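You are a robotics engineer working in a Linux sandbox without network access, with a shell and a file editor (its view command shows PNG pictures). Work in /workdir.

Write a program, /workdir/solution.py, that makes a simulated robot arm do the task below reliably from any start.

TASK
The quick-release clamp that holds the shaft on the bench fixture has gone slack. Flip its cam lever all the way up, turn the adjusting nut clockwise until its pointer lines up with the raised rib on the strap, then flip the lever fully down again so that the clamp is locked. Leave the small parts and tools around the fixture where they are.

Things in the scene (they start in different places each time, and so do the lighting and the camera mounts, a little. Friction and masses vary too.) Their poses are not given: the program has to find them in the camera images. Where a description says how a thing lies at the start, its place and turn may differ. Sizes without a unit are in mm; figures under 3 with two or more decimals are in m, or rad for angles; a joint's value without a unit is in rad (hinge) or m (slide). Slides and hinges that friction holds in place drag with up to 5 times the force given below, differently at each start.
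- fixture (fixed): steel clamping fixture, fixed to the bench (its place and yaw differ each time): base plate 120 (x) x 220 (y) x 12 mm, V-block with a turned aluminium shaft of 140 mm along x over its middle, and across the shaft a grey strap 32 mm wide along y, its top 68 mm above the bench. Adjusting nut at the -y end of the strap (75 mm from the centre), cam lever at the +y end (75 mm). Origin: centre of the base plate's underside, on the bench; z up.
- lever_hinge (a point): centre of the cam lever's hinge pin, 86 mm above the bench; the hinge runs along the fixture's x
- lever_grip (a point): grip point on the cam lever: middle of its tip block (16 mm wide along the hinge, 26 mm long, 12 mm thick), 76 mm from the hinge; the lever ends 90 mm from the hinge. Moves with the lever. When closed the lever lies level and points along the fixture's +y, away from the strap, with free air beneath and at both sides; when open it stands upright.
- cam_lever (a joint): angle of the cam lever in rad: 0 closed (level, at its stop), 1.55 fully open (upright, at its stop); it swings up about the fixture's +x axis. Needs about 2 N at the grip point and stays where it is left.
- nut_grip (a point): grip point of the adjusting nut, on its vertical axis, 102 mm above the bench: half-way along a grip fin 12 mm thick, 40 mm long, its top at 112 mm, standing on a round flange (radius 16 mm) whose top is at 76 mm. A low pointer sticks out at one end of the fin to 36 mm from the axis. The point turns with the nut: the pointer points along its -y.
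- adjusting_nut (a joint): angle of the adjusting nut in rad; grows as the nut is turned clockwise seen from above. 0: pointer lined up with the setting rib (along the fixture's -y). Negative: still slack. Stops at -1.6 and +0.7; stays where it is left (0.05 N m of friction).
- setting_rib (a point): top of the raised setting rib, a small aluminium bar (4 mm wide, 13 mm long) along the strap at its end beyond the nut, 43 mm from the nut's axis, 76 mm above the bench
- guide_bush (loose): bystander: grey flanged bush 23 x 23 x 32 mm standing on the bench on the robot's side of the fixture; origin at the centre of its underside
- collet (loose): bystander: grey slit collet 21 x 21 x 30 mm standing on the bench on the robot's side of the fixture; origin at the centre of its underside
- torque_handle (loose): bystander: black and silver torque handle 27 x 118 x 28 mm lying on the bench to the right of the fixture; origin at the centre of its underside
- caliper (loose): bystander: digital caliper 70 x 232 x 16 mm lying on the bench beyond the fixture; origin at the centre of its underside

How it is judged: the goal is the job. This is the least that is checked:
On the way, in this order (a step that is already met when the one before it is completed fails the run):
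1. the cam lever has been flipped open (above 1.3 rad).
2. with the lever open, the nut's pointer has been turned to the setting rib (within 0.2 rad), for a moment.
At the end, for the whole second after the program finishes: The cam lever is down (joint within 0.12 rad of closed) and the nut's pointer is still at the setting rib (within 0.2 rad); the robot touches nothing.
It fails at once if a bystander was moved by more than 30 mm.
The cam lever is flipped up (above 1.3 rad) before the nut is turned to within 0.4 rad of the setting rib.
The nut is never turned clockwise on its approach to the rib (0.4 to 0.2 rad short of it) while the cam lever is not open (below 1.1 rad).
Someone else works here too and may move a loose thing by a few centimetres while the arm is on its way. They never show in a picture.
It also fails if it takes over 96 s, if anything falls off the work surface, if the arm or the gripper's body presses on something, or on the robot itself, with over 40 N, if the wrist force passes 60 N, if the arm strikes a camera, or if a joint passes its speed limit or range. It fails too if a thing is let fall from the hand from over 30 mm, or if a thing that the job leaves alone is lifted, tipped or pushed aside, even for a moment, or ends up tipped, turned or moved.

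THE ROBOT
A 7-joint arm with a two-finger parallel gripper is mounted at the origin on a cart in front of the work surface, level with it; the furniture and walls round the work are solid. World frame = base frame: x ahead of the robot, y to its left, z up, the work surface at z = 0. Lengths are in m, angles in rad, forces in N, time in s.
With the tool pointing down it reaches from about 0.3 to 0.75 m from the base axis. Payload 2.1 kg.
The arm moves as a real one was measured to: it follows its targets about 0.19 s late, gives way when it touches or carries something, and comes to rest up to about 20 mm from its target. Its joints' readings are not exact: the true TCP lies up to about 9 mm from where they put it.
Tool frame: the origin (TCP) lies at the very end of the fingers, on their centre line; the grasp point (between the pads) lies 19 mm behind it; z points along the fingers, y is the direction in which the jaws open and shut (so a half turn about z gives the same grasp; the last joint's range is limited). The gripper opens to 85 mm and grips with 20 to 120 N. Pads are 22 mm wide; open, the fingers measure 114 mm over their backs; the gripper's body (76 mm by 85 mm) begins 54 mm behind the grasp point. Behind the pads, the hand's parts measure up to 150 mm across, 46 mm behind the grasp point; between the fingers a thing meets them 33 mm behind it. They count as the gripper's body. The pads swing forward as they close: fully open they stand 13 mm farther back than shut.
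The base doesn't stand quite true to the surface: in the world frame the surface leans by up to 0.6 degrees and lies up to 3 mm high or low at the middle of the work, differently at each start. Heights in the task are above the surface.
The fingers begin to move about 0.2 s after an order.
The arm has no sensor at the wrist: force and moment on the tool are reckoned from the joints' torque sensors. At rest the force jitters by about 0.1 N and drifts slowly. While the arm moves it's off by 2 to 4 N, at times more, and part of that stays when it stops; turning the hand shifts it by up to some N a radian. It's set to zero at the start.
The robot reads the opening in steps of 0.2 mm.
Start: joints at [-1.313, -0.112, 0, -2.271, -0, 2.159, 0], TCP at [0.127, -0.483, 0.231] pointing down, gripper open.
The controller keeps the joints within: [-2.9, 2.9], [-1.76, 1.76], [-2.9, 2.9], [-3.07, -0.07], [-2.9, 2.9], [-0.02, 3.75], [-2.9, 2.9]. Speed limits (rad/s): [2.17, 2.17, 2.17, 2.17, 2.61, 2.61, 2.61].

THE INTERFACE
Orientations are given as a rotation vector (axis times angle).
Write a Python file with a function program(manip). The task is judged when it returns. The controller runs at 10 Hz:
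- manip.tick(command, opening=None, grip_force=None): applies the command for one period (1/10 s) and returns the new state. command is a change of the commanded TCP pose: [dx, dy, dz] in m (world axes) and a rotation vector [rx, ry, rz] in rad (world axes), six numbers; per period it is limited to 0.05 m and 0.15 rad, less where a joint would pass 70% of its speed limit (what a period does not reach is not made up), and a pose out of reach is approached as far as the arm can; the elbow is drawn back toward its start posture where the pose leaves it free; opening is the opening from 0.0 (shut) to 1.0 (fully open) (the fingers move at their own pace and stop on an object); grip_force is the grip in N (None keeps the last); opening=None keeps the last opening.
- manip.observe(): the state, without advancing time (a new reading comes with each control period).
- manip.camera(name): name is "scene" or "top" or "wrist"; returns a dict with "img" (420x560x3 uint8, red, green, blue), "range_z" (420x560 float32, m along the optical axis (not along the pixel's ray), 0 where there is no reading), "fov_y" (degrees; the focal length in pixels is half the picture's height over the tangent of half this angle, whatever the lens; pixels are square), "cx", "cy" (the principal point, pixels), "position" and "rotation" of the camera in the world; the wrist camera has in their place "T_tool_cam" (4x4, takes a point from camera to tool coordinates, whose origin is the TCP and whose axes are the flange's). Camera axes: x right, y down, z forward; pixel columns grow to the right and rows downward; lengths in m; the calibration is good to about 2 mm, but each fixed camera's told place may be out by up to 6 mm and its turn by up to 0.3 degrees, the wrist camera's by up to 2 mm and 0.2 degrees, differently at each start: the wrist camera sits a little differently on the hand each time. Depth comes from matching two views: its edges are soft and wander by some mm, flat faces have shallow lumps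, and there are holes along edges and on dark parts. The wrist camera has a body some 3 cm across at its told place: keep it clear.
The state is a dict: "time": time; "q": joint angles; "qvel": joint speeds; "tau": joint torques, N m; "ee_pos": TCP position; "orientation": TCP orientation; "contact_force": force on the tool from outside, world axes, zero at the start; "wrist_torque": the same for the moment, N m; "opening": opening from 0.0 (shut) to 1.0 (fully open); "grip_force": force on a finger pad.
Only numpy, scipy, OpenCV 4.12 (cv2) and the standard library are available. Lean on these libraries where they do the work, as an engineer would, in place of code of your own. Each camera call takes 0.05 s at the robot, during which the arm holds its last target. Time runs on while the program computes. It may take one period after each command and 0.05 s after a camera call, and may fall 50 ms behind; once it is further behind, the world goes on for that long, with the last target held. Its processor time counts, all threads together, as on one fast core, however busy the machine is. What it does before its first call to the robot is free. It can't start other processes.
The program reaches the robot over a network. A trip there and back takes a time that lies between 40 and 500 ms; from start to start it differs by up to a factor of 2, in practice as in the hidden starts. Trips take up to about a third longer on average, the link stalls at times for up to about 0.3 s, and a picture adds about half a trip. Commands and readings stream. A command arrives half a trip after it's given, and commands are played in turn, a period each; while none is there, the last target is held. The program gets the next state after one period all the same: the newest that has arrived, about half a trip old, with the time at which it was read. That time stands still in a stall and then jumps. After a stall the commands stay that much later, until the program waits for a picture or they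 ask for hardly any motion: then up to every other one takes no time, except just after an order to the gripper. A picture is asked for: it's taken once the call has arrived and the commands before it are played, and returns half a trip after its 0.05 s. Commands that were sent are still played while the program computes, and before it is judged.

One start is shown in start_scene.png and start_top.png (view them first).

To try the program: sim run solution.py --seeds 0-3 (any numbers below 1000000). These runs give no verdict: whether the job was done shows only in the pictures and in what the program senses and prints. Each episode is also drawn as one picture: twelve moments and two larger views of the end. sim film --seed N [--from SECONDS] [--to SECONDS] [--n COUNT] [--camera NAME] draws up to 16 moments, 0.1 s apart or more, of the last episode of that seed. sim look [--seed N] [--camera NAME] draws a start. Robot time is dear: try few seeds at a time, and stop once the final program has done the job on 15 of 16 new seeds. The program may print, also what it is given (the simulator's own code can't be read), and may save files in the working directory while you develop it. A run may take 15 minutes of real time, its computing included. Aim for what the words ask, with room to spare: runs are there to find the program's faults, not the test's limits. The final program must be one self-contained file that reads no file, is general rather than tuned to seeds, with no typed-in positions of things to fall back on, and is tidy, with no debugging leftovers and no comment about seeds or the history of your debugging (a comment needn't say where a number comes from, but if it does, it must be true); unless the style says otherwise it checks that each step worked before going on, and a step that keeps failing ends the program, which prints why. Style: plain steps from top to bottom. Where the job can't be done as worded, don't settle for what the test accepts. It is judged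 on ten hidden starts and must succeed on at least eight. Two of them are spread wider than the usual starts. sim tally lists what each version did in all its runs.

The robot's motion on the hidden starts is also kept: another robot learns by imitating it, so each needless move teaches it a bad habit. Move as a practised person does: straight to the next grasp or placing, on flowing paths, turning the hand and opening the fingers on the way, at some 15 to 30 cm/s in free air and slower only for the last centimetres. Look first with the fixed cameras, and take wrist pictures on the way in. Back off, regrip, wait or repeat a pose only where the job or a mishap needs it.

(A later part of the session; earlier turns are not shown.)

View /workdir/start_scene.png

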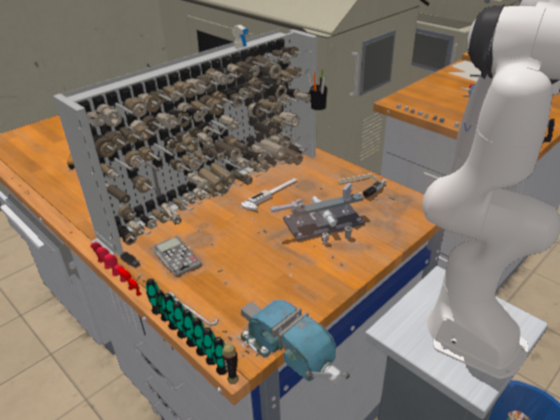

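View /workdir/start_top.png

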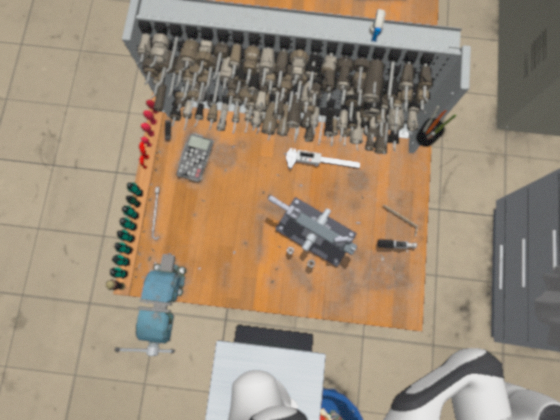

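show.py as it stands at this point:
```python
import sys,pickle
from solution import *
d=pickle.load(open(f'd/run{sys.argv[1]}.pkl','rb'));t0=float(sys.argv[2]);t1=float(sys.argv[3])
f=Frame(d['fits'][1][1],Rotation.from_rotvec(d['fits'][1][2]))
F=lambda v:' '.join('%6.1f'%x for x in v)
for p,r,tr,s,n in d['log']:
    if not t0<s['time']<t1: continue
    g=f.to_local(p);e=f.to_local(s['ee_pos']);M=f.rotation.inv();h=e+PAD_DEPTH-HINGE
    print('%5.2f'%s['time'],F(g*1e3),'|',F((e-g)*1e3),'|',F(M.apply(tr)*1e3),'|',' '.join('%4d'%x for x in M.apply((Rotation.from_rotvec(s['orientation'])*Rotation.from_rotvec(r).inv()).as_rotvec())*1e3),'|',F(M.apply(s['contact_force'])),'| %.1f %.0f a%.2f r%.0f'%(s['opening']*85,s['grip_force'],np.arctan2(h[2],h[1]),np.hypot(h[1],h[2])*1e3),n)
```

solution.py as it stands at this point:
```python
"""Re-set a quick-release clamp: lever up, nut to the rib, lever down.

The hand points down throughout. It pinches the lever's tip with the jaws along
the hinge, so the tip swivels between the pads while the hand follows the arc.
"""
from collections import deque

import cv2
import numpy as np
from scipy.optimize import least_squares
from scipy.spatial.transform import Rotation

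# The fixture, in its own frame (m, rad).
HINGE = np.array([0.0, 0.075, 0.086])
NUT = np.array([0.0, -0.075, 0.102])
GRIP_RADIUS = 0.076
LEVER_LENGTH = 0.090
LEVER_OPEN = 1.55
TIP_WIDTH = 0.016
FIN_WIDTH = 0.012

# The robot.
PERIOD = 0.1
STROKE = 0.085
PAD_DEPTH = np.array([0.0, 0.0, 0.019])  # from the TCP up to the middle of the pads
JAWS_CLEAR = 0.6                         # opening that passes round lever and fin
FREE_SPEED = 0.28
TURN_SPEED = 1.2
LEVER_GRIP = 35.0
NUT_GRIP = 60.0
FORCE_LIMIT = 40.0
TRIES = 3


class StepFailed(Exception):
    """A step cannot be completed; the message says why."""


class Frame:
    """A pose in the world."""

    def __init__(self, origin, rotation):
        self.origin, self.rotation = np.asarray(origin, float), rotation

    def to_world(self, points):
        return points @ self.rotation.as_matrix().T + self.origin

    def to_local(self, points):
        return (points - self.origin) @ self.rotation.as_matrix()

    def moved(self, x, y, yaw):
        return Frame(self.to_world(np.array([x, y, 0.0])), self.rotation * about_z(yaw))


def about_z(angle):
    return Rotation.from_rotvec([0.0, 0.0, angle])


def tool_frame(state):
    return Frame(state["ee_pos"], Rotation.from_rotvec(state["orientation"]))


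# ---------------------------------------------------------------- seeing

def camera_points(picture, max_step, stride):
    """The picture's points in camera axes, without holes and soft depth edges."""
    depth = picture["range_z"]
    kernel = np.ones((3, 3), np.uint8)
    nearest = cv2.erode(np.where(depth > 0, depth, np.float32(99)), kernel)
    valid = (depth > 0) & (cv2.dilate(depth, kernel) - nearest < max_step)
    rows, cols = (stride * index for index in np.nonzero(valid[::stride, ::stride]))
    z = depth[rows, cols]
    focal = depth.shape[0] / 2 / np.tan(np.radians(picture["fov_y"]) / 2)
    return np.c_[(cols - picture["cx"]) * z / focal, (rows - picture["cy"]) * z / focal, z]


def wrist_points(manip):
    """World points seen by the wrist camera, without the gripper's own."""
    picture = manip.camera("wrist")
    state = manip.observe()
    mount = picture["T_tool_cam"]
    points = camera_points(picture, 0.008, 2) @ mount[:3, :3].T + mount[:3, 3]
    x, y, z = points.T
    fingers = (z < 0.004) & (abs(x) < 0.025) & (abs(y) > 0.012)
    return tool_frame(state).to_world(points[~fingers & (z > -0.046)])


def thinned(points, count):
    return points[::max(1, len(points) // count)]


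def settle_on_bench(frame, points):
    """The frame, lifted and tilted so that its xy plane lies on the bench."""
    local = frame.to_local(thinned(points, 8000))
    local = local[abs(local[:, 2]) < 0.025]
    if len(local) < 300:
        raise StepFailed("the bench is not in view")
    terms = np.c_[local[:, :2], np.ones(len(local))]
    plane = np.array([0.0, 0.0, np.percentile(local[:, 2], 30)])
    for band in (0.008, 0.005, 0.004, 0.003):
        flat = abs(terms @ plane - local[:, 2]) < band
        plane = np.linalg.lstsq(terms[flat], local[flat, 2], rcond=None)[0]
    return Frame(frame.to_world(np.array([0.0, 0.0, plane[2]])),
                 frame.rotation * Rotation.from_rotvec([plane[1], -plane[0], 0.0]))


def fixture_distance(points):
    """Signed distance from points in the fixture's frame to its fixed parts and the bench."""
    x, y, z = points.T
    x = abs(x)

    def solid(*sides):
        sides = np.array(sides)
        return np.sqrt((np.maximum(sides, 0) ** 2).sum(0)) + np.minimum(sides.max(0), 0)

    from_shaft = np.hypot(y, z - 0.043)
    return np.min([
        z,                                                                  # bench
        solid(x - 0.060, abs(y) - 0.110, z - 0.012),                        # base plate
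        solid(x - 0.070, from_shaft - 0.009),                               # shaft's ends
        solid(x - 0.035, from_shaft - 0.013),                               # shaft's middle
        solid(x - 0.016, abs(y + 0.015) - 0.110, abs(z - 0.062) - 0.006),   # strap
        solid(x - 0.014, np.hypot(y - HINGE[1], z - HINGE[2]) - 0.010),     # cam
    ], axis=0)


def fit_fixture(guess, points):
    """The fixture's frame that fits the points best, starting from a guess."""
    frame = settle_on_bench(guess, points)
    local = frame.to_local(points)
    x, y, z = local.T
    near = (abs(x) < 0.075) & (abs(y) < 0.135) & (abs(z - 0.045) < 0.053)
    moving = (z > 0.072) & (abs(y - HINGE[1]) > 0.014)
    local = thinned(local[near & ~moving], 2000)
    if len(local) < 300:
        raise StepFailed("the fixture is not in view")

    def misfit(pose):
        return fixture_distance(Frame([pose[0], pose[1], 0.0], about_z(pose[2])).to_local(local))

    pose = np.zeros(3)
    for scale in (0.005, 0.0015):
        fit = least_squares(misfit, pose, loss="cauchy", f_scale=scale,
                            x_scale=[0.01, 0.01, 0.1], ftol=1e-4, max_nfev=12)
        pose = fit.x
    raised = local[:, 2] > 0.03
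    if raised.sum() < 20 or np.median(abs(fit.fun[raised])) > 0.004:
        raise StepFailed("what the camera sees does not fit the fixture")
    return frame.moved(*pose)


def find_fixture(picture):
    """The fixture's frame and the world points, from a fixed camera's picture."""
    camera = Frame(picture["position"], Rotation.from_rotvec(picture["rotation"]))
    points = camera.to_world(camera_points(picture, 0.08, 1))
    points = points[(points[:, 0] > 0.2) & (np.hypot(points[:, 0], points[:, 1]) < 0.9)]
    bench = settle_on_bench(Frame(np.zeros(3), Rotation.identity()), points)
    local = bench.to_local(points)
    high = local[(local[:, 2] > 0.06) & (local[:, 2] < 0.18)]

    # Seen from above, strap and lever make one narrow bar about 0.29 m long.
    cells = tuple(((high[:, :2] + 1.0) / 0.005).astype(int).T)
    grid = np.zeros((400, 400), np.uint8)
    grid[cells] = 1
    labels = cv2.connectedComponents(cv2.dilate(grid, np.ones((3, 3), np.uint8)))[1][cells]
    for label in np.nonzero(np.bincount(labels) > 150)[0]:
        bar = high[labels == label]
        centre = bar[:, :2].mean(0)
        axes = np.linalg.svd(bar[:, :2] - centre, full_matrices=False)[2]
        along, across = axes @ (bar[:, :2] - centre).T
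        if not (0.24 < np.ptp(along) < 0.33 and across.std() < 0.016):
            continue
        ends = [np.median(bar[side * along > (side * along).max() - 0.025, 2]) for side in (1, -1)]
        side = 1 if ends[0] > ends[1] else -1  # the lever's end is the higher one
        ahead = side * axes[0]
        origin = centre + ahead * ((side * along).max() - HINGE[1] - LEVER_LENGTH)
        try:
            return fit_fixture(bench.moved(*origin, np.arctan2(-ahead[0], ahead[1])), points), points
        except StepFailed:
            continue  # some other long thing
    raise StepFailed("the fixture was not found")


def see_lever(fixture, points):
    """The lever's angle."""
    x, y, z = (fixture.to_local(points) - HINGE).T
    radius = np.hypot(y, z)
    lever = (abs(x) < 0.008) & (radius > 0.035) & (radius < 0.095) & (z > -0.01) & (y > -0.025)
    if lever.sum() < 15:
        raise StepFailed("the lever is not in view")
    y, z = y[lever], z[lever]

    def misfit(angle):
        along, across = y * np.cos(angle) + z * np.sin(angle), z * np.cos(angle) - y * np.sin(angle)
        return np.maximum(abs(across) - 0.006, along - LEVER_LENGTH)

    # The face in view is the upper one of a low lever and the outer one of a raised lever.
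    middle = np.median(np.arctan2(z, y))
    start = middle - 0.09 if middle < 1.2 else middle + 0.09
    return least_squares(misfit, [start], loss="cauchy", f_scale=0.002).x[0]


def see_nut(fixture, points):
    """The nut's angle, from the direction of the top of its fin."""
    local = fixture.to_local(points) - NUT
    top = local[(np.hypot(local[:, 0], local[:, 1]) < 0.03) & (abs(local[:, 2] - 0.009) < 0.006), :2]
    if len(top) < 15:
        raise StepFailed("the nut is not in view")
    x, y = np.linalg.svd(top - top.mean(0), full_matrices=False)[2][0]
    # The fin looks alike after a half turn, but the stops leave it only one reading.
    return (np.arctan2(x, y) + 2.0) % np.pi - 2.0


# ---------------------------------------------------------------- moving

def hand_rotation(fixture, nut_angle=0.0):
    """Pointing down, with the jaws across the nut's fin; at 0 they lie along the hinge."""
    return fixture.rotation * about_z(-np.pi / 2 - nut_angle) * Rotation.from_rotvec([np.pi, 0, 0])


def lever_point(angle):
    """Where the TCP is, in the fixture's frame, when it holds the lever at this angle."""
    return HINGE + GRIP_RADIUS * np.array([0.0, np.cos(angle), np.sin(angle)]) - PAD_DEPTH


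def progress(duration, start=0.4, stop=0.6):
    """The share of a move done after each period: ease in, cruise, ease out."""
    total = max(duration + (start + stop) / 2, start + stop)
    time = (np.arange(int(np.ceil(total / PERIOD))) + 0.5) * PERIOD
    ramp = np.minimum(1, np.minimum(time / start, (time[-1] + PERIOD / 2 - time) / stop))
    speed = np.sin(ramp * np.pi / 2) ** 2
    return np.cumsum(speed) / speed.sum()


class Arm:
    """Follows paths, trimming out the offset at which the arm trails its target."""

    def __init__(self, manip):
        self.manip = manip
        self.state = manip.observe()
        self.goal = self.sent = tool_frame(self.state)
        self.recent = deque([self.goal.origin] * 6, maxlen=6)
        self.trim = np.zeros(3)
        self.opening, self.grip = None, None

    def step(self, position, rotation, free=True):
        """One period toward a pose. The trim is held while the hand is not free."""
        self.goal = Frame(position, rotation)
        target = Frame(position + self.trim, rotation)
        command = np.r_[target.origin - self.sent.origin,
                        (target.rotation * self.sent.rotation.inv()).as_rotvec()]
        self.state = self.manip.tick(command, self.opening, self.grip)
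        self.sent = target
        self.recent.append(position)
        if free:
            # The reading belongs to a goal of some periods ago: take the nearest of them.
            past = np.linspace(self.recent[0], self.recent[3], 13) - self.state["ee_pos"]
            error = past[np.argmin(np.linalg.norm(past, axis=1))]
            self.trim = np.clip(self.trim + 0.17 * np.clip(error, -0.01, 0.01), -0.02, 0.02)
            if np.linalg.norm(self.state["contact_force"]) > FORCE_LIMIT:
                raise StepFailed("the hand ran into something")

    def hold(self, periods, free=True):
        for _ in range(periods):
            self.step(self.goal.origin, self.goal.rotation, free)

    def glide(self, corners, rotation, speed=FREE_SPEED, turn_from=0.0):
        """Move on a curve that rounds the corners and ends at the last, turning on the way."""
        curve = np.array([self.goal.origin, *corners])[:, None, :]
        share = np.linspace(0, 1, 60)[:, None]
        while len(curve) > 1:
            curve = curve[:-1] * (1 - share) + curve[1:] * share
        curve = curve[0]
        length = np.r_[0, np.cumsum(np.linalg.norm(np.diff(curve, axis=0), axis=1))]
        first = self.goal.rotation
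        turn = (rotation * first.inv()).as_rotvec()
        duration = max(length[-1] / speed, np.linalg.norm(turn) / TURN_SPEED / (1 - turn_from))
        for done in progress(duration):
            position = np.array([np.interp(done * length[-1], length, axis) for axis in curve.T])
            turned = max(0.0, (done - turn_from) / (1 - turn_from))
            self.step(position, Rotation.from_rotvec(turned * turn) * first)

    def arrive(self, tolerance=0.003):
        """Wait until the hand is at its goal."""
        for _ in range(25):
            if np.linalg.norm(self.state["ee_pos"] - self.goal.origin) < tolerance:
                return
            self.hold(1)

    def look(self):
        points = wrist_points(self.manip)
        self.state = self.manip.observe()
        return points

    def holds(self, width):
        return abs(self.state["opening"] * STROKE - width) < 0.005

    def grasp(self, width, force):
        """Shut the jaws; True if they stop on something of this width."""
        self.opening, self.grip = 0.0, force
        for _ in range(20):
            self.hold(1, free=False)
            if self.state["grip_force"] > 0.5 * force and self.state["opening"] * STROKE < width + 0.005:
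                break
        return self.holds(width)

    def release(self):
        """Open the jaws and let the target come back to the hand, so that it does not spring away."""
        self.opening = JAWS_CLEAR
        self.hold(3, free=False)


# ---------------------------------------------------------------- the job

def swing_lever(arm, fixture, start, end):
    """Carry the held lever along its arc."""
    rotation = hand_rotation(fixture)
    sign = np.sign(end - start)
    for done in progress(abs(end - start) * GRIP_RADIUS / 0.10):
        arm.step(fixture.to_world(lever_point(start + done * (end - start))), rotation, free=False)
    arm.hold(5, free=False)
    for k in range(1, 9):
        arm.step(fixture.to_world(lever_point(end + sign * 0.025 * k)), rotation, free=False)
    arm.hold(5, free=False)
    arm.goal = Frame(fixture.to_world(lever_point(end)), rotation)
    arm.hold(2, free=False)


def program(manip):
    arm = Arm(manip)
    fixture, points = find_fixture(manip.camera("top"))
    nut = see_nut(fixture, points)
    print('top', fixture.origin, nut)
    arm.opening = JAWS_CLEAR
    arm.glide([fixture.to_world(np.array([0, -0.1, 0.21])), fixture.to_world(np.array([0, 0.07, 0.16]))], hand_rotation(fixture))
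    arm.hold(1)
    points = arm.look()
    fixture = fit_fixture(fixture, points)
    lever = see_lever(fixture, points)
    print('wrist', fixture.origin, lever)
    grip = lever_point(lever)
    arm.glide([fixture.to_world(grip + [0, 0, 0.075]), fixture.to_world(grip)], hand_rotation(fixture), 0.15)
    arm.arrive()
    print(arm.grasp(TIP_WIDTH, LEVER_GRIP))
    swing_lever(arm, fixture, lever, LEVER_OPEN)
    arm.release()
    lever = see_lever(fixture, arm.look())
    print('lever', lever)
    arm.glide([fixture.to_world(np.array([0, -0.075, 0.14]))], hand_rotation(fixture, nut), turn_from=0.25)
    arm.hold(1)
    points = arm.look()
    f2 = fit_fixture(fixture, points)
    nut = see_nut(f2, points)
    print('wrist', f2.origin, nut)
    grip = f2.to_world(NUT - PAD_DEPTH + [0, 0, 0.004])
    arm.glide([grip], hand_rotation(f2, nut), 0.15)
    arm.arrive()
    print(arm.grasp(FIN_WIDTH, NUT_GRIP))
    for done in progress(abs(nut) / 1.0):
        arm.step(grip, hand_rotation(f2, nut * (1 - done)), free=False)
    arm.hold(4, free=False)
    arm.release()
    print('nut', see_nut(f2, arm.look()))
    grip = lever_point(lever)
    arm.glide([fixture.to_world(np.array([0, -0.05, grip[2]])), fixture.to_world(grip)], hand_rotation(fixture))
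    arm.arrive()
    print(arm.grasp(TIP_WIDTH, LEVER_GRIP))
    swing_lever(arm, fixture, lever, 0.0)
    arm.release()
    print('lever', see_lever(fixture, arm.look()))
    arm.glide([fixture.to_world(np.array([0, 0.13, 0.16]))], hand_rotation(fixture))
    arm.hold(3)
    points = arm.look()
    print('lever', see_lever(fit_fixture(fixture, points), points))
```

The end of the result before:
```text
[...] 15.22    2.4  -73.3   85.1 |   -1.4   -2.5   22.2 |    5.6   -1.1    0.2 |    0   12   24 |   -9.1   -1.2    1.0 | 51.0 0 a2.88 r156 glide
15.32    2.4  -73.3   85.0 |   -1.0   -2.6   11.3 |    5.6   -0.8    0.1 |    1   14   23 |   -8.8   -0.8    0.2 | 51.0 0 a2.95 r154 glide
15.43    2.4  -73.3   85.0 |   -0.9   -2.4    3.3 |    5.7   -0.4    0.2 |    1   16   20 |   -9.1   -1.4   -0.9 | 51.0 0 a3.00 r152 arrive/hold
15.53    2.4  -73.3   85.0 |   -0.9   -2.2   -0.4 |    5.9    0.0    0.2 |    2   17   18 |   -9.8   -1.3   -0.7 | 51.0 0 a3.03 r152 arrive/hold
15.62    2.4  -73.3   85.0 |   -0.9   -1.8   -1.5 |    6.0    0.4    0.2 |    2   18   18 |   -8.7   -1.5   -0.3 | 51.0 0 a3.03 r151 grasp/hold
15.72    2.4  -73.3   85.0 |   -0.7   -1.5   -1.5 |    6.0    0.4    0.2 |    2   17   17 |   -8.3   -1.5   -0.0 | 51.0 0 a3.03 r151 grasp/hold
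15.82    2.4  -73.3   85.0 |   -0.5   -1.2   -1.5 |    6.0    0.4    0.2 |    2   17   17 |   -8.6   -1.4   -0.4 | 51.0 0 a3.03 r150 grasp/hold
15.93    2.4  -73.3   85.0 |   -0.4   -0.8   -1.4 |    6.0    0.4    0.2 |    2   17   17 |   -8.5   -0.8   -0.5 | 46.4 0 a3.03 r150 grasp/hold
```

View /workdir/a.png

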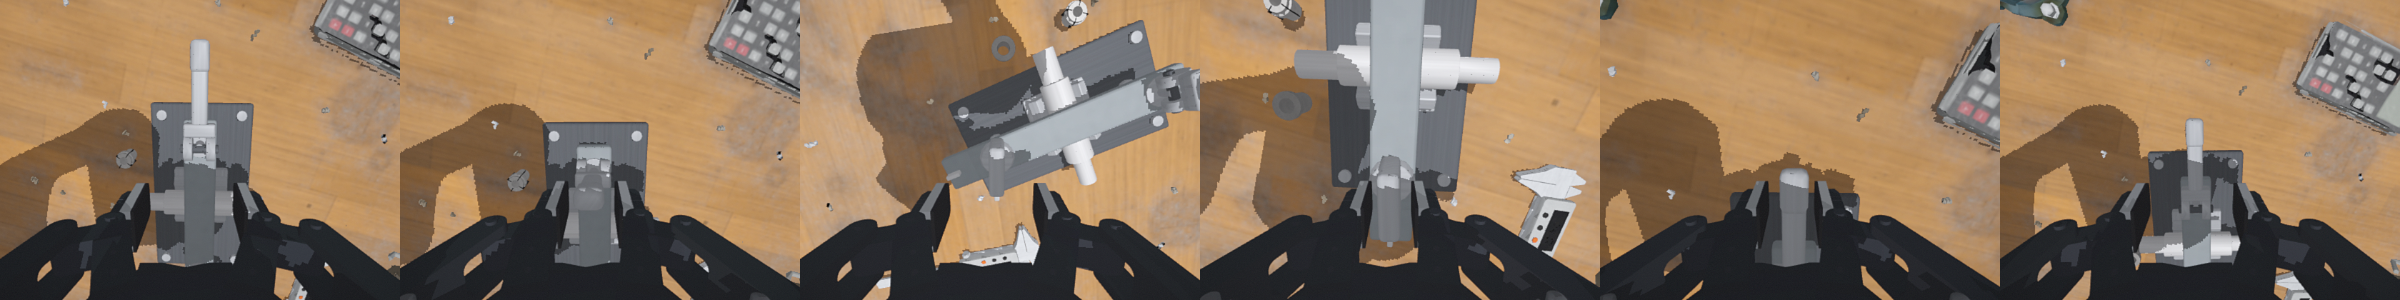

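```bash
cd /workdir; python3 - <<'E'
s=open('solution.py').read()
a=s.index('    lever = (abs(x) < 0.008)');b=s.index('def see_nut')
s=s[:a]+'''    lever = (abs(x) < 0.008) & (radius > 0.035) & (radius < 0.085) & (z > -0.01) & (y > -0.025)
    if lever.sum() < 15:
        raise StepFailed("the lever is not in view")
    bearing = np.arctan2(z[lever], y[lever])
    half_thickness = np.arcsin(0.0055 / radius[lever])
    # The wrist camera sees the upper face of a low lever and the underside of a raised one.
    return np.median(bearing + (half_thickness if np.median(bearing) > 1.07 else -half_thickness))


'''+s[b:]
s=s.replace("(abs(local[:, 2] - 0.009) < 0.006)","(abs(local[:, 2] - 0.010) < 0.009)")
s=s.replace('''JAWS_CLEAR = 0.6                         # opening that passes round lever and fin
FREE_SPEED = 0.28
''','''JAWS_CLEAR = 0.6                         # opening for coming down on lever or fin
JAWS_WIDE = 0.8                          # opening for sliding round the upright lever
FREE_SPEED = 0.28
NEAR_SPEED = 0.16
''').replace("FORCE_LIMIT = 40.0","FORCE_LIMIT = 32.0")
a=s.index('class Arm:')
s=s[:a]+'''class Arm:
    """Follows paths, trimming out the offset at which the arm trails its target."""

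    def __init__(self, manip):
        self.manip = manip
        self.state = manip.observe()
        self.goal = self.sent = tool_frame(self.state)
        self.recent = deque([self.goal.origin] * 6, maxlen=6)
        self.bias, self.trim = np.zeros(3), np.zeros(3)
        self.opening, self.grip = None, None

    def step(self, position, rotation, free=True):
        """One period toward a pose. The trim is held while the hand is not free."""
        self.goal = Frame(position, rotation)
        target = Frame(position + self.trim, rotation)
        command = np.r_[target.origin - self.sent.origin,
                        (target.rotation * self.sent.rotation.inv()).as_rotvec()]
        last_reading = self.state["time"]
        self.state = self.manip.tick(command, self.opening, self.grip)
        self.sent = target
        self.recent.append(position)
        if free and self.state["time"] > last_reading:
            self.update_trim()
            if np.linalg.norm(self.state["contact_force"]) > FORCE_LIMIT:
                raise StepFailed("the hand ran into something")

    def update_trim(self):
        # The reading belongs to a goal of some periods ago: take the nearest of them.
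        past = np.linspace(self.recent[0], self.recent[3], 13) - self.state["ee_pos"]
        error = np.clip(past[np.argmin(np.linalg.norm(past, axis=1))], -0.012, 0.012)
        speed = np.linalg.norm(self.recent[3] - self.recent[0]) / (3 * PERIOD)
        if speed > 0.2:  # an offset met at speed says little about the one at rest
            self.bias = 0.7 * self.bias
        else:
            self.bias = np.clip(self.bias + 0.17 * error, -0.025, 0.025)
        self.trim = self.bias + 0.35 * error

    def hold(self, periods, free=True):
        for _ in range(periods):
            self.step(self.goal.origin, self.goal.rotation, free)

    def glide(self, corners, rotation, speed=FREE_SPEED, turn_from=0.0):
        """Move on a curve that rounds the corners and ends at the last, turning on the way."""
        curve = np.array([self.goal.origin, *corners])[:, None, :]
        share = np.linspace(0, 1, 60)[:, None]
        while len(curve) > 1:
            curve = curve[:-1] * (1 - share) + curve[1:] * share
        curve = curve[0]
        length = np.r_[0, np.cumsum(np.linalg.norm(np.diff(curve, axis=0), axis=1))]
        first = self.goal.rotation
        turn = (rotation * first.inv()).as_rotvec()
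        duration = max(length[-1] / speed, np.linalg.norm(turn) / TURN_SPEED / (1 - turn_from))
        for done in progress(duration):
            position = np.array([np.interp(done * length[-1], length, axis) for axis in curve.T])
            turned = max(0.0, (done - turn_from) / (1 - turn_from))
            self.step(position, Rotation.from_rotvec(turned * turn) * first)

    def look(self):
        """World points from the wrist camera."""
        points = wrist_points(self.manip)
        self.state = self.manip.observe()
        return points

    def holds(self, width):
        return abs(self.state["opening"] * STROKE - width) < 0.005

    def grasp(self, width, force):
        """Shut the jaws once the hand is at its goal; True if they stop on this width."""
        for waited in range(30):
            if np.linalg.norm(self.state["ee_pos"] - self.goal.origin) < 0.005 + 0.0001 * waited:
                break
            self.hold(1)
        else:
            return False
        self.opening, self.grip = 0.0, force
        self.hold(2)
        for _ in range(20):
            self.hold(1, free=False)
            if self.state["grip_force"] > 0.5 * force and self.state["opening"] * STROKE < width + 0.005:
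                break
        return self.holds(width)

    def release(self, opening):
        """Bring the target back to the hand, so that it does not spring away, and open the jaws."""
        hand = tool_frame(self.state)
        self.step((self.goal.origin + hand.origin) / 2, hand.rotation, free=False)
        self.opening = opening
        for _ in range(2):
            self.step(hand.origin, hand.rotation, free=False)
        self.recent.extend([hand.origin] * self.recent.maxlen)


# ---------------------------------------------------------------- the job

def swing_lever(arm, fixture, stop):
    """Carry the held lever along its arc until it rests on the stop at this angle.

    The arm gives way like a spring, so its target runs ahead along the arc's tangent.
    """
    def hand_angle():
        _, y, z = fixture.to_local(arm.state["ee_pos"]) + PAD_DEPTH - HINGE
        return np.arctan2(z, y)

    rotation = hand_rotation(fixture)
    force_at_rest = arm.state["contact_force"]
    aim = hand_angle()
    sign = np.sign(stop - aim)
    moved_to, moved_at = aim, arm.state["time"]
    for period in range(80):
        angle = hand_angle()
        left = sign * (stop - angle)
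        if sign * (angle - moved_to) > 0.015:
            moved_to, moved_at = angle, arm.state["time"]
        on_stop = left < 0.2 and period > 12 and arm.state["time"] - moved_at > 0.25
        strained = np.linalg.norm(arm.state["contact_force"] - force_at_rest) > FORCE_LIMIT
        if on_stop or strained or left < -0.15 or sign * (aim - angle) > 1.6 or not arm.holds(TIP_WIDTH):
            return
        rate = np.clip(left / 0.5, 0.65, 1.6)  # rad/s, slower toward the stop
        aim += sign * rate * PERIOD
        ahead = angle + sign * min(0.3 * rate, sign * (aim - angle), max(left, 0.0))
        tangent = np.array([0.0, -np.sin(ahead), np.cos(ahead)])
        target = lever_point(ahead) + GRIP_RADIUS * (aim - ahead) * tangent
        arm.step(fixture.to_world(target), rotation, free=False)


def flip_lever(arm, fixture, stop, tolerance):
    """With the jaws round the lever's tip, flip it to a stop. Returns the angle seen after."""
    for _ in range(TRIES):
        if arm.grasp(TIP_WIDTH, LEVER_GRIP):
            swing_lever(arm, fixture, stop)
        arm.release(JAWS_CLEAR)
        angle = see_lever(fixture, arm.look())
        if abs(angle - stop) < tolerance:
            return angle
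        print(f"The lever is at {angle:.2f} rad, not at {stop:.2f}.")
        arm.glide([fixture.to_world(lever_point(angle))], hand_rotation(fixture), NEAR_SPEED)
    raise StepFailed("the lever does not reach its stop")


def turn_nut(arm, fixture, angle):
    """Turn the held nut from this angle until the jaws lie square to the strap."""
    position = arm.goal.origin
    aim = -0.025 * np.sign(angle)  # the wrist gives a little under the nut's drag
    for done in progress(abs(angle) / TURN_SPEED):
        arm.step(position, hand_rotation(fixture, angle + done * (aim - angle)), free=False)
    arm.hold(2, free=False)
    for _ in range(20):
        turn = tool_frame(arm.state).rotation * hand_rotation(fixture).inv()
        left = turn.as_rotvec()[2]
        if abs(left) < 0.025:
            return
        aim += 0.15 * np.clip(left, -0.1, 0.1)
        arm.step(position, hand_rotation(fixture, aim), free=False)


def set_nut(arm, fixture, angle):
    """From above the nut, grip its fin and turn it to the rib. Returns the angle seen after."""
    grip = fixture.to_world(NUT - PAD_DEPTH + [0.0, 0.0, 0.004])  # clear of the flange
    for _ in range(TRIES):
        arm.glide([grip], hand_rotation(fixture, angle), NEAR_SPEED)
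        if arm.grasp(FIN_WIDTH, NUT_GRIP):
            turn_nut(arm, fixture, angle)
        arm.release(JAWS_WIDE)
        angle = see_nut(fixture, arm.look())
        if abs(angle) < 0.09:
            return angle
        print(f"The nut is {angle:.2f} rad from the rib.")
    raise StepFailed("the nut does not turn to the rib")


def reset_clamp(manip, arm):
    # 1. Find the fixture and the turn of its nut from above.
    fixture, points = find_fixture(manip.camera("top"))
    nut = see_nut(fixture, points)

    # 2. Go to the lever, with a close look on the way in.
    arm.opening = JAWS_CLEAR
    arm.glide(fixture.to_world(np.array([[0.0, -0.05, 0.20], [0.0, 0.08, 0.16]])), hand_rotation(fixture))
    arm.hold(1)
    points = arm.look()
    fixture = fit_fixture(fixture, points)
    tip = lever_point(see_lever(fixture, points))
    arm.glide(fixture.to_world(np.array([tip + [0.0, 0.0, 0.075], tip])), hand_rotation(fixture), NEAR_SPEED)

    # 3. Flip the lever all the way up.
    lever = flip_lever(arm, fixture, LEVER_OPEN, 0.10)
    print(f"Lever up at {lever:.2f} rad.")

    # 4. Slide off the lever, turn the hand to the fin, and look again: the arm's
    #    own errors differ from pose to pose, so the nut gets a fit of its own.
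    above_nut = fixture.to_world(NUT + [0.0, 0.0, 0.038])
    arm.glide([above_nut], hand_rotation(fixture, nut), turn_from=0.2)
    arm.hold(1)
    points = arm.look()
    fixture_at_nut = fit_fixture(fixture, points)

    # 5. Turn the nut to the rib.
    nut = set_nut(arm, fixture_at_nut, see_nut(fixture_at_nut, points))
    print(f"Nut set, {nut:.2f} rad from the rib.")

    # 6. Rise off the fin, slide the jaws round the lever and flip it fully down.
    tip = lever_point(lever)
    arm.glide(fixture.to_world(np.array([[0.0, -0.05, tip[2]], tip])), hand_rotation(fixture), 0.19)
    lever = flip_lever(arm, fixture, 0.0, 0.05)
    print(f"Lever down at {lever:.2f} rad: the clamp is locked.")


def program(manip):
    arm = Arm(manip)
    try:
        reset_clamp(manip, arm)
    except StepFailed as reason:
        print(f"Stopped: {reason}.")
        arm.release(JAWS_CLEAR)
        arm.hold(3, free=False)
        return

    # 7. Lift the hand clear.
    arm.glide([arm.goal.origin + [0.0, 0.0, 0.07]], arm.goal.rotation)
'''
open('solution.py','w').write(s)
E
cat solution.py hook.py > dev.py; sim run dev.py --seeds 1-2; python3 show.py 1 3.2 100 | cut -c1-175 | awk 'NR%2'
```

```text
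seed 1: ran (21.5 s, 0.08 s of it while the program computed)
  peaks (forces smoothed over 0.04 s; joint_speed as a share of its limit): {'wrist_N': 31.71, 'joint_speed': 0.52}
  printed:
    Lever up at 1.56 rad.
    Nut set, 0.01 rad from the rib.
    Lever down at 0.01 rad: the clamp is locked.
    log 2
seed 2: ran (21.87 s, 0.08 s of it while the program computed)
  peaks (forces smoothed over 0.04 s; joint_speed as a share of its limit): {'wrist_N': 38.04, 'joint_speed': 0.52}
  printed:
    Lever up at 1.54 rad.
    Nut set, 0.01 rad from the rib.
    Lever down at 0.01 rad: the clamp is locked.
    log 1
seed 1 drawn, picture: /workdir/pics/film_11_1.png
seed 2 drawn, picture: /workdir/pics/film_11_2.png
2 run
 3.26   -3.6   79.8  161.9 |  -18.1  -68.5   17.9 |    2.8    0.4   -1.2 |  -22    1   62 |   -0.0   -2.8    0.1 | 51.0 0 a2.09 r129 reset_clamp/glide
 3.46   -3.6   84.2  160.5 |  -11.4  -26.4    8.2 |    2.8   -1.3   -0.8 |  -13    4   35 |    0.7   -1.2    0.1 | 51.0 0 a1.74 r103 reset_clamp/glide
 3.92   -3.6   84.7  160.4 |   -2.2   -6.8   -2.8 |    6.1   -1.1    0.2 |   -8   10   13 |   -0.8   -1.2    1.5 | 51.0 0 a1.54 r91 reset_clamp/glide
 4.12   -2.8   99.5  155.8 |   -1.7  -21.4    2.6 |    4.1    0.6    2.7 |   -8   11   14 |   -0.6   -1.7    1.2 | 51.0 0 a1.54 r91 reset_clamp/glide
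 4.33   -1.4  125.1  140.0 |   -2.1  -42.3   19.4 |    3.7    3.8    2.7 |  -11   10   21 |    2.0   -2.5    0.7 | 51.0 0 a1.49 r93 reset_clamp/glide
 4.52   -0.4  142.7  114.8 |   -6.0  -40.0   41.6 |    4.4    2.4    1.5 |   -8   15   21 |   -0.6   -1.8    2.3 | 51.0 0 a1.27 r94 reset_clamp/glide
 4.72   -0.1  149.9   87.4 |   -9.4  -21.2   51.6 |    8.2   -0.1   -0.9 |  -11   21   21 |    1.0   -1.0    0.9 | 51.0 0 a0.93 r90 reset_clamp/glide
 4.92   -0.0  150.9   72.0 |   -6.6   -9.7   36.5 |   11.1   -0.5   -0.8 |  -11   23   20 |   -0.6   -1.6    1.0 | 51.0 0 a0.56 r78 reset_clamp/glide
 5.12    0.0  151.0   69.5 |   -1.9   -8.0   10.3 |   11.5    2.9    0.1 |  -10   26   16 |   -0.3   -1.8   -0.5 | 51.0 0 a0.19 r69 reset_clamp/glide
 5.33    0.0  151.0   69.5 |    2.4   -7.3   -3.3 |   10.2    6.6    0.6 |  -13   26   13 |   -0.8   -2.1    0.4 | 51.0 0 a-0.01 r69 reset_clamp/flip_lever/grasp/hold
 5.53    0.0  151.0   69.5 |    4.7   -2.9   -2.0 |    8.1    8.0    2.5 |  -17   16   19 |   -1.6   -2.1    0.4 | 51.0 0 a0.01 r73 reset_clamp/flip_lever/grasp/hold
 5.72    0.0  151.0   69.5 |    4.3    1.1   -1.2 |    6.0    6.9    2.4 |  -19   12   22 |   -0.1   -2.4    1.0 | 51.0 0 a0.02 r77 reset_clamp/flip_lever/grasp/hold
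 5.92    0.0  151.0   69.5 |    2.9    2.5   -2.1 |    5.2    5.3    3.0 |  -20   13   18 |   -0.9   -2.6    1.8 | 51.0 0 a0.00 r78 reset_clamp/flip_lever/grasp/hold
 6.12    0.0  151.0   69.5 |    2.5    2.0   -3.1 |    5.2    5.3    3.0 |  -22   15   11 |   -0.5   -1.4    1.3 | 31.7 0 a-0.01 r78 reset_clamp/flip_lever/grasp/hold
 6.33    0.0  150.4   76.6 |   -4.8    2.8  -11.4 |    5.2    5.3    3.0 |  -27   27    7 |   -0.1   -2.2   -2.7 | 15.3 38 a-0.02 r78 reset_clamp/flip_lever/swing_lever
 6.53    0.0  143.5   99.8 |   -4.8    9.6  -35.0 |    5.2    5.3    3.0 |  -29   26    5 |   -0.8   -2.1   -2.2 | 15.3 38 a-0.03 r78 reset_clamp/flip_lever/swing_lever
 6.72    0.0  132.8  121.7 |   -4.4   20.5  -54.7 |    5.2    5.3    3.0 |  -23   28    5 |   -4.4   -2.0  -10.4 | 15.3 37 a-0.00 r78 reset_clamp/flip_lever/swing_lever
 6.93    0.0  119.3  142.0 |   -4.0   32.8  -63.6 |    5.2    5.3    3.0 |  -13   31    5 |   -6.9    0.8  -10.3 | 15.3 38 a0.15 r78 reset_clamp/flip_lever/swing_lever
 7.12   -0.0   96.1  154.9 |   -3.5   48.3  -54.2 |    5.2    5.3    3.0 |  -13   31    8 |   -7.2    0.9  -10.2 | 15.3 40 a0.45 r77 reset_clamp/flip_lever/swing_lever
 7.33   -0.0   67.0  156.3 |   -3.0   62.5  -35.6 |    5.2    5.3    3.0 |  -14   28   12 |   -7.9    2.8  -10.7 | 15.3 40 a0.78 r76 reset_clamp/flip_lever/swing_lever
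 7.53    0.0   43.6  154.7 |   -2.5   67.4  -20.7 |    5.2    5.3    3.0 |   -7   23   13 |   -6.4    5.6   -7.2 | 15.3 40 a1.08 r76 reset_clamp/flip_lever/swing_lever
 7.72    0.0   30.2  150.1 |   -2.4   59.0   -8.4 |    5.2    5.3    3.0 |   -3   24   13 |   -5.5    7.7   -7.4 | 15.3 41 a1.38 r76 reset_clamp/flip_lever/swing_lever
 7.92   -0.0   19.8  144.2 |   -2.3   54.5   -0.8 |    5.2    5.3    3.0 |    5   24   12 |   -5.1   11.6   -2.8 | 15.3 42 a1.58 r76 reset_clamp/flip_lever/swing_lever
 8.13   -0.0   10.0  142.4 |   -2.3   64.2    0.9 |    5.2    5.3    3.0 |   16   15   10 |   -4.4   16.9   -0.7 | 15.3 40 a1.58 r76 reset_clamp/flip_lever/swing_lever
 8.32   -1.2   39.5  142.7 |   -1.1   34.4    0.5 |    5.2    5.3    3.0 |    4   -1    0 |   -4.3   21.2   -0.7 | 15.3 40 a1.58 r76 reset_clamp/flip_lever/release
 8.53   -2.3   74.1  143.2 |   -0.2    0.3   -0.0 |    5.2    5.3    3.0 |   12   -2    0 |   -0.9   17.5   -2.1 | 15.3 39 a1.58 r76 reset_clamp/flip_lever/release
 9.00   -2.2   68.9  143.1 |    1.5    9.4    0.6 |    5.8    4.1    2.2 |   10   -4    9 |    1.1   -2.1   -0.6 | 51.0 0 a1.53 r77 reset_clamp/glide
 9.19   -1.8   44.3  142.5 |    1.5   33.5    1.1 |    5.0    2.5    2.0 |   10   -4    8 |    0.6   -2.2   -0.6 | 51.0 0 a1.54 r77 reset_clamp/glide
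 9.39   -1.4   14.4  141.9 |    5.3   53.8    1.1 |    3.5    3.0    1.9 |    9    1 -239 |   -0.6   -0.5    0.2 | 51.0 0 a1.66 r76 reset_clamp/glide
 9.59   -0.9  -15.4  141.3 |    8.8   58.1   -3.9 |   -0.8    3.1    3.3 |    2   14 -377 |   -0.0    0.3    0.2 | 51.0 0 a2.00 r77 reset_clamp/glide
 9.80   -0.5  -44.9  140.6 |    7.7   54.5   -5.5 |   -4.6    2.4    6.3 |   -2   26 -389 |   -0.4   -0.6   -0.8 | 51.0 0 a2.34 r94 reset_clamp/glide
 9.98   -0.1  -67.0  140.2 |    3.8   54.4   -2.1 |   -6.0    2.8    8.2 |   -3   30 -407 |    1.5   -0.6   -0.6 | 51.0 0 a2.46 r113 reset_clamp/glide
10.19   -0.0  -74.7  140.0 |   -1.2   37.3    1.6 |   -5.2    2.9    7.3 |   -4   31 -251 |    0.6   -0.0   -0.7 | 51.0 0 a2.56 r135 reset_clamp/glide
10.40   -0.0  -75.0  140.0 |   -2.9   13.3    4.0 |   -3.7    3.9    5.6 |   -3   27  -91 |   -0.2   -0.2    0.2 | 51.0 0 a2.63 r157 reset_clamp/hold
10.93    0.1  -75.0  136.4 |   -3.8    5.9    7.0 |   -1.9    3.5    4.1 |   -3   22  -16 |    0.9    0.4   -0.5 | 51.0 0 a2.65 r163 reset_clamp/set_nut/glide
11.12    0.4  -75.2  119.2 |   -3.9    6.1   23.9 |   -0.7   -0.0    3.0 |   -1   21   -6 |    1.0    0.3    0.2 | 51.0 0 a2.66 r163 reset_clamp/set_nut/glide
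11.32    0.7  -75.3  100.2 |   -4.6    5.8   37.4 |    0.5   -2.1    2.7 |    1   15    4 |    0.7   -1.0    2.2 | 51.0 0 a2.69 r161 reset_clamp/set_nut/glide
11.53    0.9  -75.4   89.8 |   -4.7    3.1   29.2 |    2.1   -3.2    3.4 |    2   13    5 |    0.6   -0.4   -0.3 | 51.0 0 a2.80 r156 reset_clamp/set_nut/glide
11.72    0.9  -75.4   88.1 |   -3.8    0.3   11.8 |    3.4   -3.0    3.1 |    0   17    1 |    1.3   -0.3    1.0 | 51.0 0 a2.93 r154 reset_clamp/set_nut/glide
11.93    0.9  -75.4   88.1 |   -3.6   -0.8    3.4 |    4.4   -2.2    3.3 |    0   19    0 |    1.1   -0.1    1.6 | 51.0 0 a2.98 r153 reset_clamp/set_nut/grasp/hold
12.13    0.9  -75.4   88.1 |   -3.3   -0.7    2.8 |    5.6   -1.8    2.7 |    0   18    0 |    1.3    0.2    1.3 | 51.0 0 a2.99 r153 reset_clamp/set_nut/grasp/hold
12.33    0.9  -75.4   88.1 |   -3.2   -0.7    2.8 |    6.1   -1.7    1.7 |    0   18    0 |    1.6    0.2    1.1 | 42.8 0 a2.98 r153 reset_clamp/set_nut/grasp/hold
12.53    0.9  -75.4   88.1 |   -2.9   -0.6    2.9 |    6.1   -1.7    1.7 |    0   17    0 |    1.6   -0.0    1.3 | 14.1 0 a2.98 r153 reset_clamp/set_nut/grasp/hold
12.72    0.9  -75.4   88.1 |   -2.3   -0.1    3.1 |    6.1   -1.7    1.7 |    0   15    4 |   -3.7   -0.6    5.3 | 10.7 62 a2.98 r153 reset_clamp/set_nut/turn_nut
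12.93    0.9  -75.4   88.1 |   -2.3   -0.1    3.1 |    6.1   -1.7    1.7 |    0   15  118 |   -4.0   -0.6    5.4 | 10.7 62 a2.98 r153 reset_clamp/set_nut/turn_nut
13.12    0.9  -75.4   88.1 |   -2.3   -0.1    3.1 |    6.1   -1.7    1.7 |    2   16  315 |   -5.2   -1.6    6.2 | 10.7 62 a2.98 r153 reset_clamp/set_nut/turn_nut
13.32    0.9  -75.4   88.1 |   -2.4   -0.3    3.1 |    6.1   -1.7    1.7 |    2   17  387 |   -8.0   -0.9    9.4 | 10.7 63 a2.98 r153 reset_clamp/set_nut/turn_nut
13.53    0.9  -75.4   88.1 |   -2.7   -0.5    3.1 |    6.1   -1.7    1.7 |   -1   18  382 |   -9.2   -0.9    9.3 | 10.7 63 a2.98 r153 reset_clamp/set_nut/turn_nut
13.72    0.9  -75.4   88.1 |   -3.0   -0.6    3.1 |    6.1   -1.7    1.7 |   -5   18  283 |   -9.3   -1.3    7.4 | 10.7 63 a2.98 r153 reset_clamp/set_nut/turn_nut
13.93    0.9  -75.4   88.1 |   -3.3   -0.7    3.1 |    6.1   -1.7    1.7 |   -6   18  128 |   -8.3   -1.7    8.1 | 10.7 63 a2.98 r153 reset_clamp/set_nut/turn_nut
14.13    0.9  -75.4   88.1 |   -3.5   -0.7    3.1 |    6.1   -1.7    1.7 |   -7   18   45 |   -9.4   -1.3    8.3 | 10.7 63 a2.98 r153 reset_clamp/set_nut/turn_nut/hold
14.32   -2.6  -76.1   91.2 |   -0.0    0.0    0.0 |    6.1   -1.7    1.7 |    0    0  -15 |   -9.1   -1.0    8.1 | 10.7 63 a2.98 r153 reset_clamp/set_nut/release
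14.80   -2.5  -75.8   91.8 |    0.4   -0.4   -0.7 |    6.1   -1.7    1.7 |    0    0  -15 |    0.4   -0.9   -1.1 | 42.6 0 a2.98 r153 reset_clamp/glide
15.00   -1.8  -64.7  106.9 |    0.0  -11.4  -15.5 |    4.5   -2.0    2.6 |   -1    1  -10 |    0.2   -0.4   -0.8 | 67.9 0 a2.98 r153 reset_clamp/glide
15.19   -0.8  -33.8  126.6 |    1.3  -41.1  -33.4 |    4.0   -1.9    2.6 |   -3    1    0 |   -1.4   -2.2   -1.1 | 68.1 0 a2.97 r152 reset_clamp/glide
15.40   -0.3    2.3  137.0 |    4.7  -60.7  -30.2 |    1.5   -1.4    3.1 |    0    5   21 |    1.6   -3.2    0.6 | 68.1 0 a2.85 r139 reset_clamp/glide
15.59   -0.1   39.3  141.7 |    4.2  -62.7  -16.1 |   -1.1   -1.3    4.3 |    3    3   27 |   -0.4   -2.4   -0.1 | 68.1 0 a2.60 r114 reset_clamp/glide
15.79   -0.0   67.2  142.9 |   -1.0  -51.7   -5.6 |   -1.0   -2.0    4.5 |    5    0   27 |   -1.7   -1.8   -0.3 | 68.1 0 a2.27 r92 reset_clamp/glide
16.00   -0.0   76.9  143.0 |   -6.5  -27.2    3.1 |    2.1   -1.6    3.0 |    8   -4   22 |   -0.4   -2.9    1.8 | 68.1 0 a1.88 r83 reset_clamp/glide
16.20    0.0   77.3  143.0 |   -5.9   -7.5    4.3 |    5.3   -0.6    0.3 |   10   -6   17 |    0.7   -1.4    0.5 | 68.1 0 a1.64 r80 reset_clamp/flip_lever/grasp/hold
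16.38    0.0   77.3  143.0 |   -1.8   -2.6    0.7 |    5.8   -1.3   -0.0 |   10   -5   15 |   -0.3   -2.3   -0.2 | 68.1 0 a1.58 r77 reset_clamp/flip_lever/grasp/hold
16.59    0.0   77.3  143.0 |    0.8   -1.2   -3.0 |    4.8   -0.5    1.7 |    9   -2   15 |   -0.1   -1.2    0.4 | 68.1 0 a1.56 r73 reset_clamp/flip_lever/grasp/hold
16.79    0.0   77.3  143.0 |    1.6   -0.8   -3.1 |    4.4   -0.3    2.6 |    9   -2   15 |   -0.2   -2.0   -0.2 | 61.1 0 a1.55 r73 reset_clamp/flip_lever/grasp/hold
16.99    0.0   77.3  143.0 |    2.1   -0.6   -2.2 |    4.4   -0.3    2.6 |    9   -2   15 |   -0.2   -2.3   -0.4 | 31.3 0 a1.55 r74 reset_clamp/flip_lever/grasp/hold
17.19    0.0   77.3  143.0 |   -2.4   -0.4   -1.7 |    4.4   -0.3    2.6 |    1    9   16 |   -2.3   -1.3   -1.5 | 15.5 39 a1.55 r74 reset_clamp/flip_lever/grasp/hold
17.39   -0.0  100.7  138.5 |   -2.4  -23.8    2.7 |    4.4   -0.3    2.6 |    1    9   16 |   -2.1   -1.2   -1.0 | 15.5 39 a1.55 r74 reset_clamp/flip_lever/swing_lever
17.58   -0.0  122.4  127.6 |   -2.5  -45.2   13.6 |    4.4   -0.3    2.6 |    1    9   15 |   -1.3   -4.8   -0.9 | 15.5 39 a1.54 r74 reset_clamp/flip_lever/swing_lever
17.79   -0.0  143.3  115.1 |   -2.5  -62.0   25.9 |    4.4   -0.3    2.6 |  -13    6   12 |   -3.6  -11.3    4.8 | 15.5 40 a1.49 r74 reset_clamp/flip_lever/swing_lever
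17.99   -0.0  160.0   96.6 |   -2.7  -61.5   40.9 |    4.4   -0.3    2.6 |  -16    4   11 |   -1.6   -9.9    6.3 | 15.5 40 a1.25 r74 reset_clamp/flip_lever/swing_lever
18.19    0.0  166.7   69.5 |   -3.1  -46.4   57.3 |    4.4   -0.3    2.6 |  -20    7   13 |   -0.7   -7.8    7.6 | 15.5 39 a0.92 r75 reset_clamp/flip_lever/swing_lever
18.39   -0.0  162.8   41.1 |   -3.8  -25.2   68.8 |    4.4   -0.3    2.6 |  -27   16   15 |   -1.5   -6.7    8.1 | 15.5 39 a0.60 r76 reset_clamp/flip_lever/swing_lever
18.60    0.0  159.2   24.4 |   -4.3   -8.7   60.5 |    4.4   -0.3    2.6 |  -23   17   16 |   -2.2   -3.2    8.4 | 15.5 38 a0.23 r78 reset_clamp/flip_lever/swing_lever
18.79    0.0  151.0   13.8 |   -4.2    3.0   47.0 |    4.4   -0.3    2.6 |  -19   16   14 |  -19.4  -12.7   53.6 | 15.5 45 a-0.08 r79 reset_clamp/flip_lever/swing_lever
18.97   -4.2  154.0   60.8 |   -0.4   -0.4    0.9 |    4.4   -0.3    2.6 |   -1    1   -1 |  -10.3   -4.3   26.1 | 15.5 40 a-0.07 r79 reset_clamp/flip_lever/release
19.52   -4.2  154.0   61.3 |    0.4   -2.1    0.7 |    4.4   -0.3    2.6 |   -2    0   -3 |   -0.2    0.2   -0.4 | 44.8 0 a-0.06 r77 glide
19.72   -3.9  154.2   75.3 |    0.4   -2.7  -13.4 |    4.2    0.9    0.8 |   -3    0   -4 |   -0.8   -0.0   -0.3 | 51.0 0 a-0.07 r77 glide
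19.92   -3.3  154.5  102.6 |    0.6   -2.4  -39.9 |    4.0    1.8    1.1 |   -1    0   -4 |   -1.2   -0.2   -1.3 | 51.0 0 a-0.06 r77 glide
20.12   -2.9  154.8  123.3 |    3.7    0.7  -49.8 |    2.4    1.4    1.4 |   -2   -2   -2 |   -0.8   -1.9   -2.8 | 51.0 0 a0.08 r81 glide
20.31   -2.7  154.8  130.6 |    5.9    2.6  -32.6 |   -0.4   -0.2    1.7 |   -4   -4   -1 |   -0.2   -1.4   -0.8 | 51.0 0 a0.36 r88 glide
```

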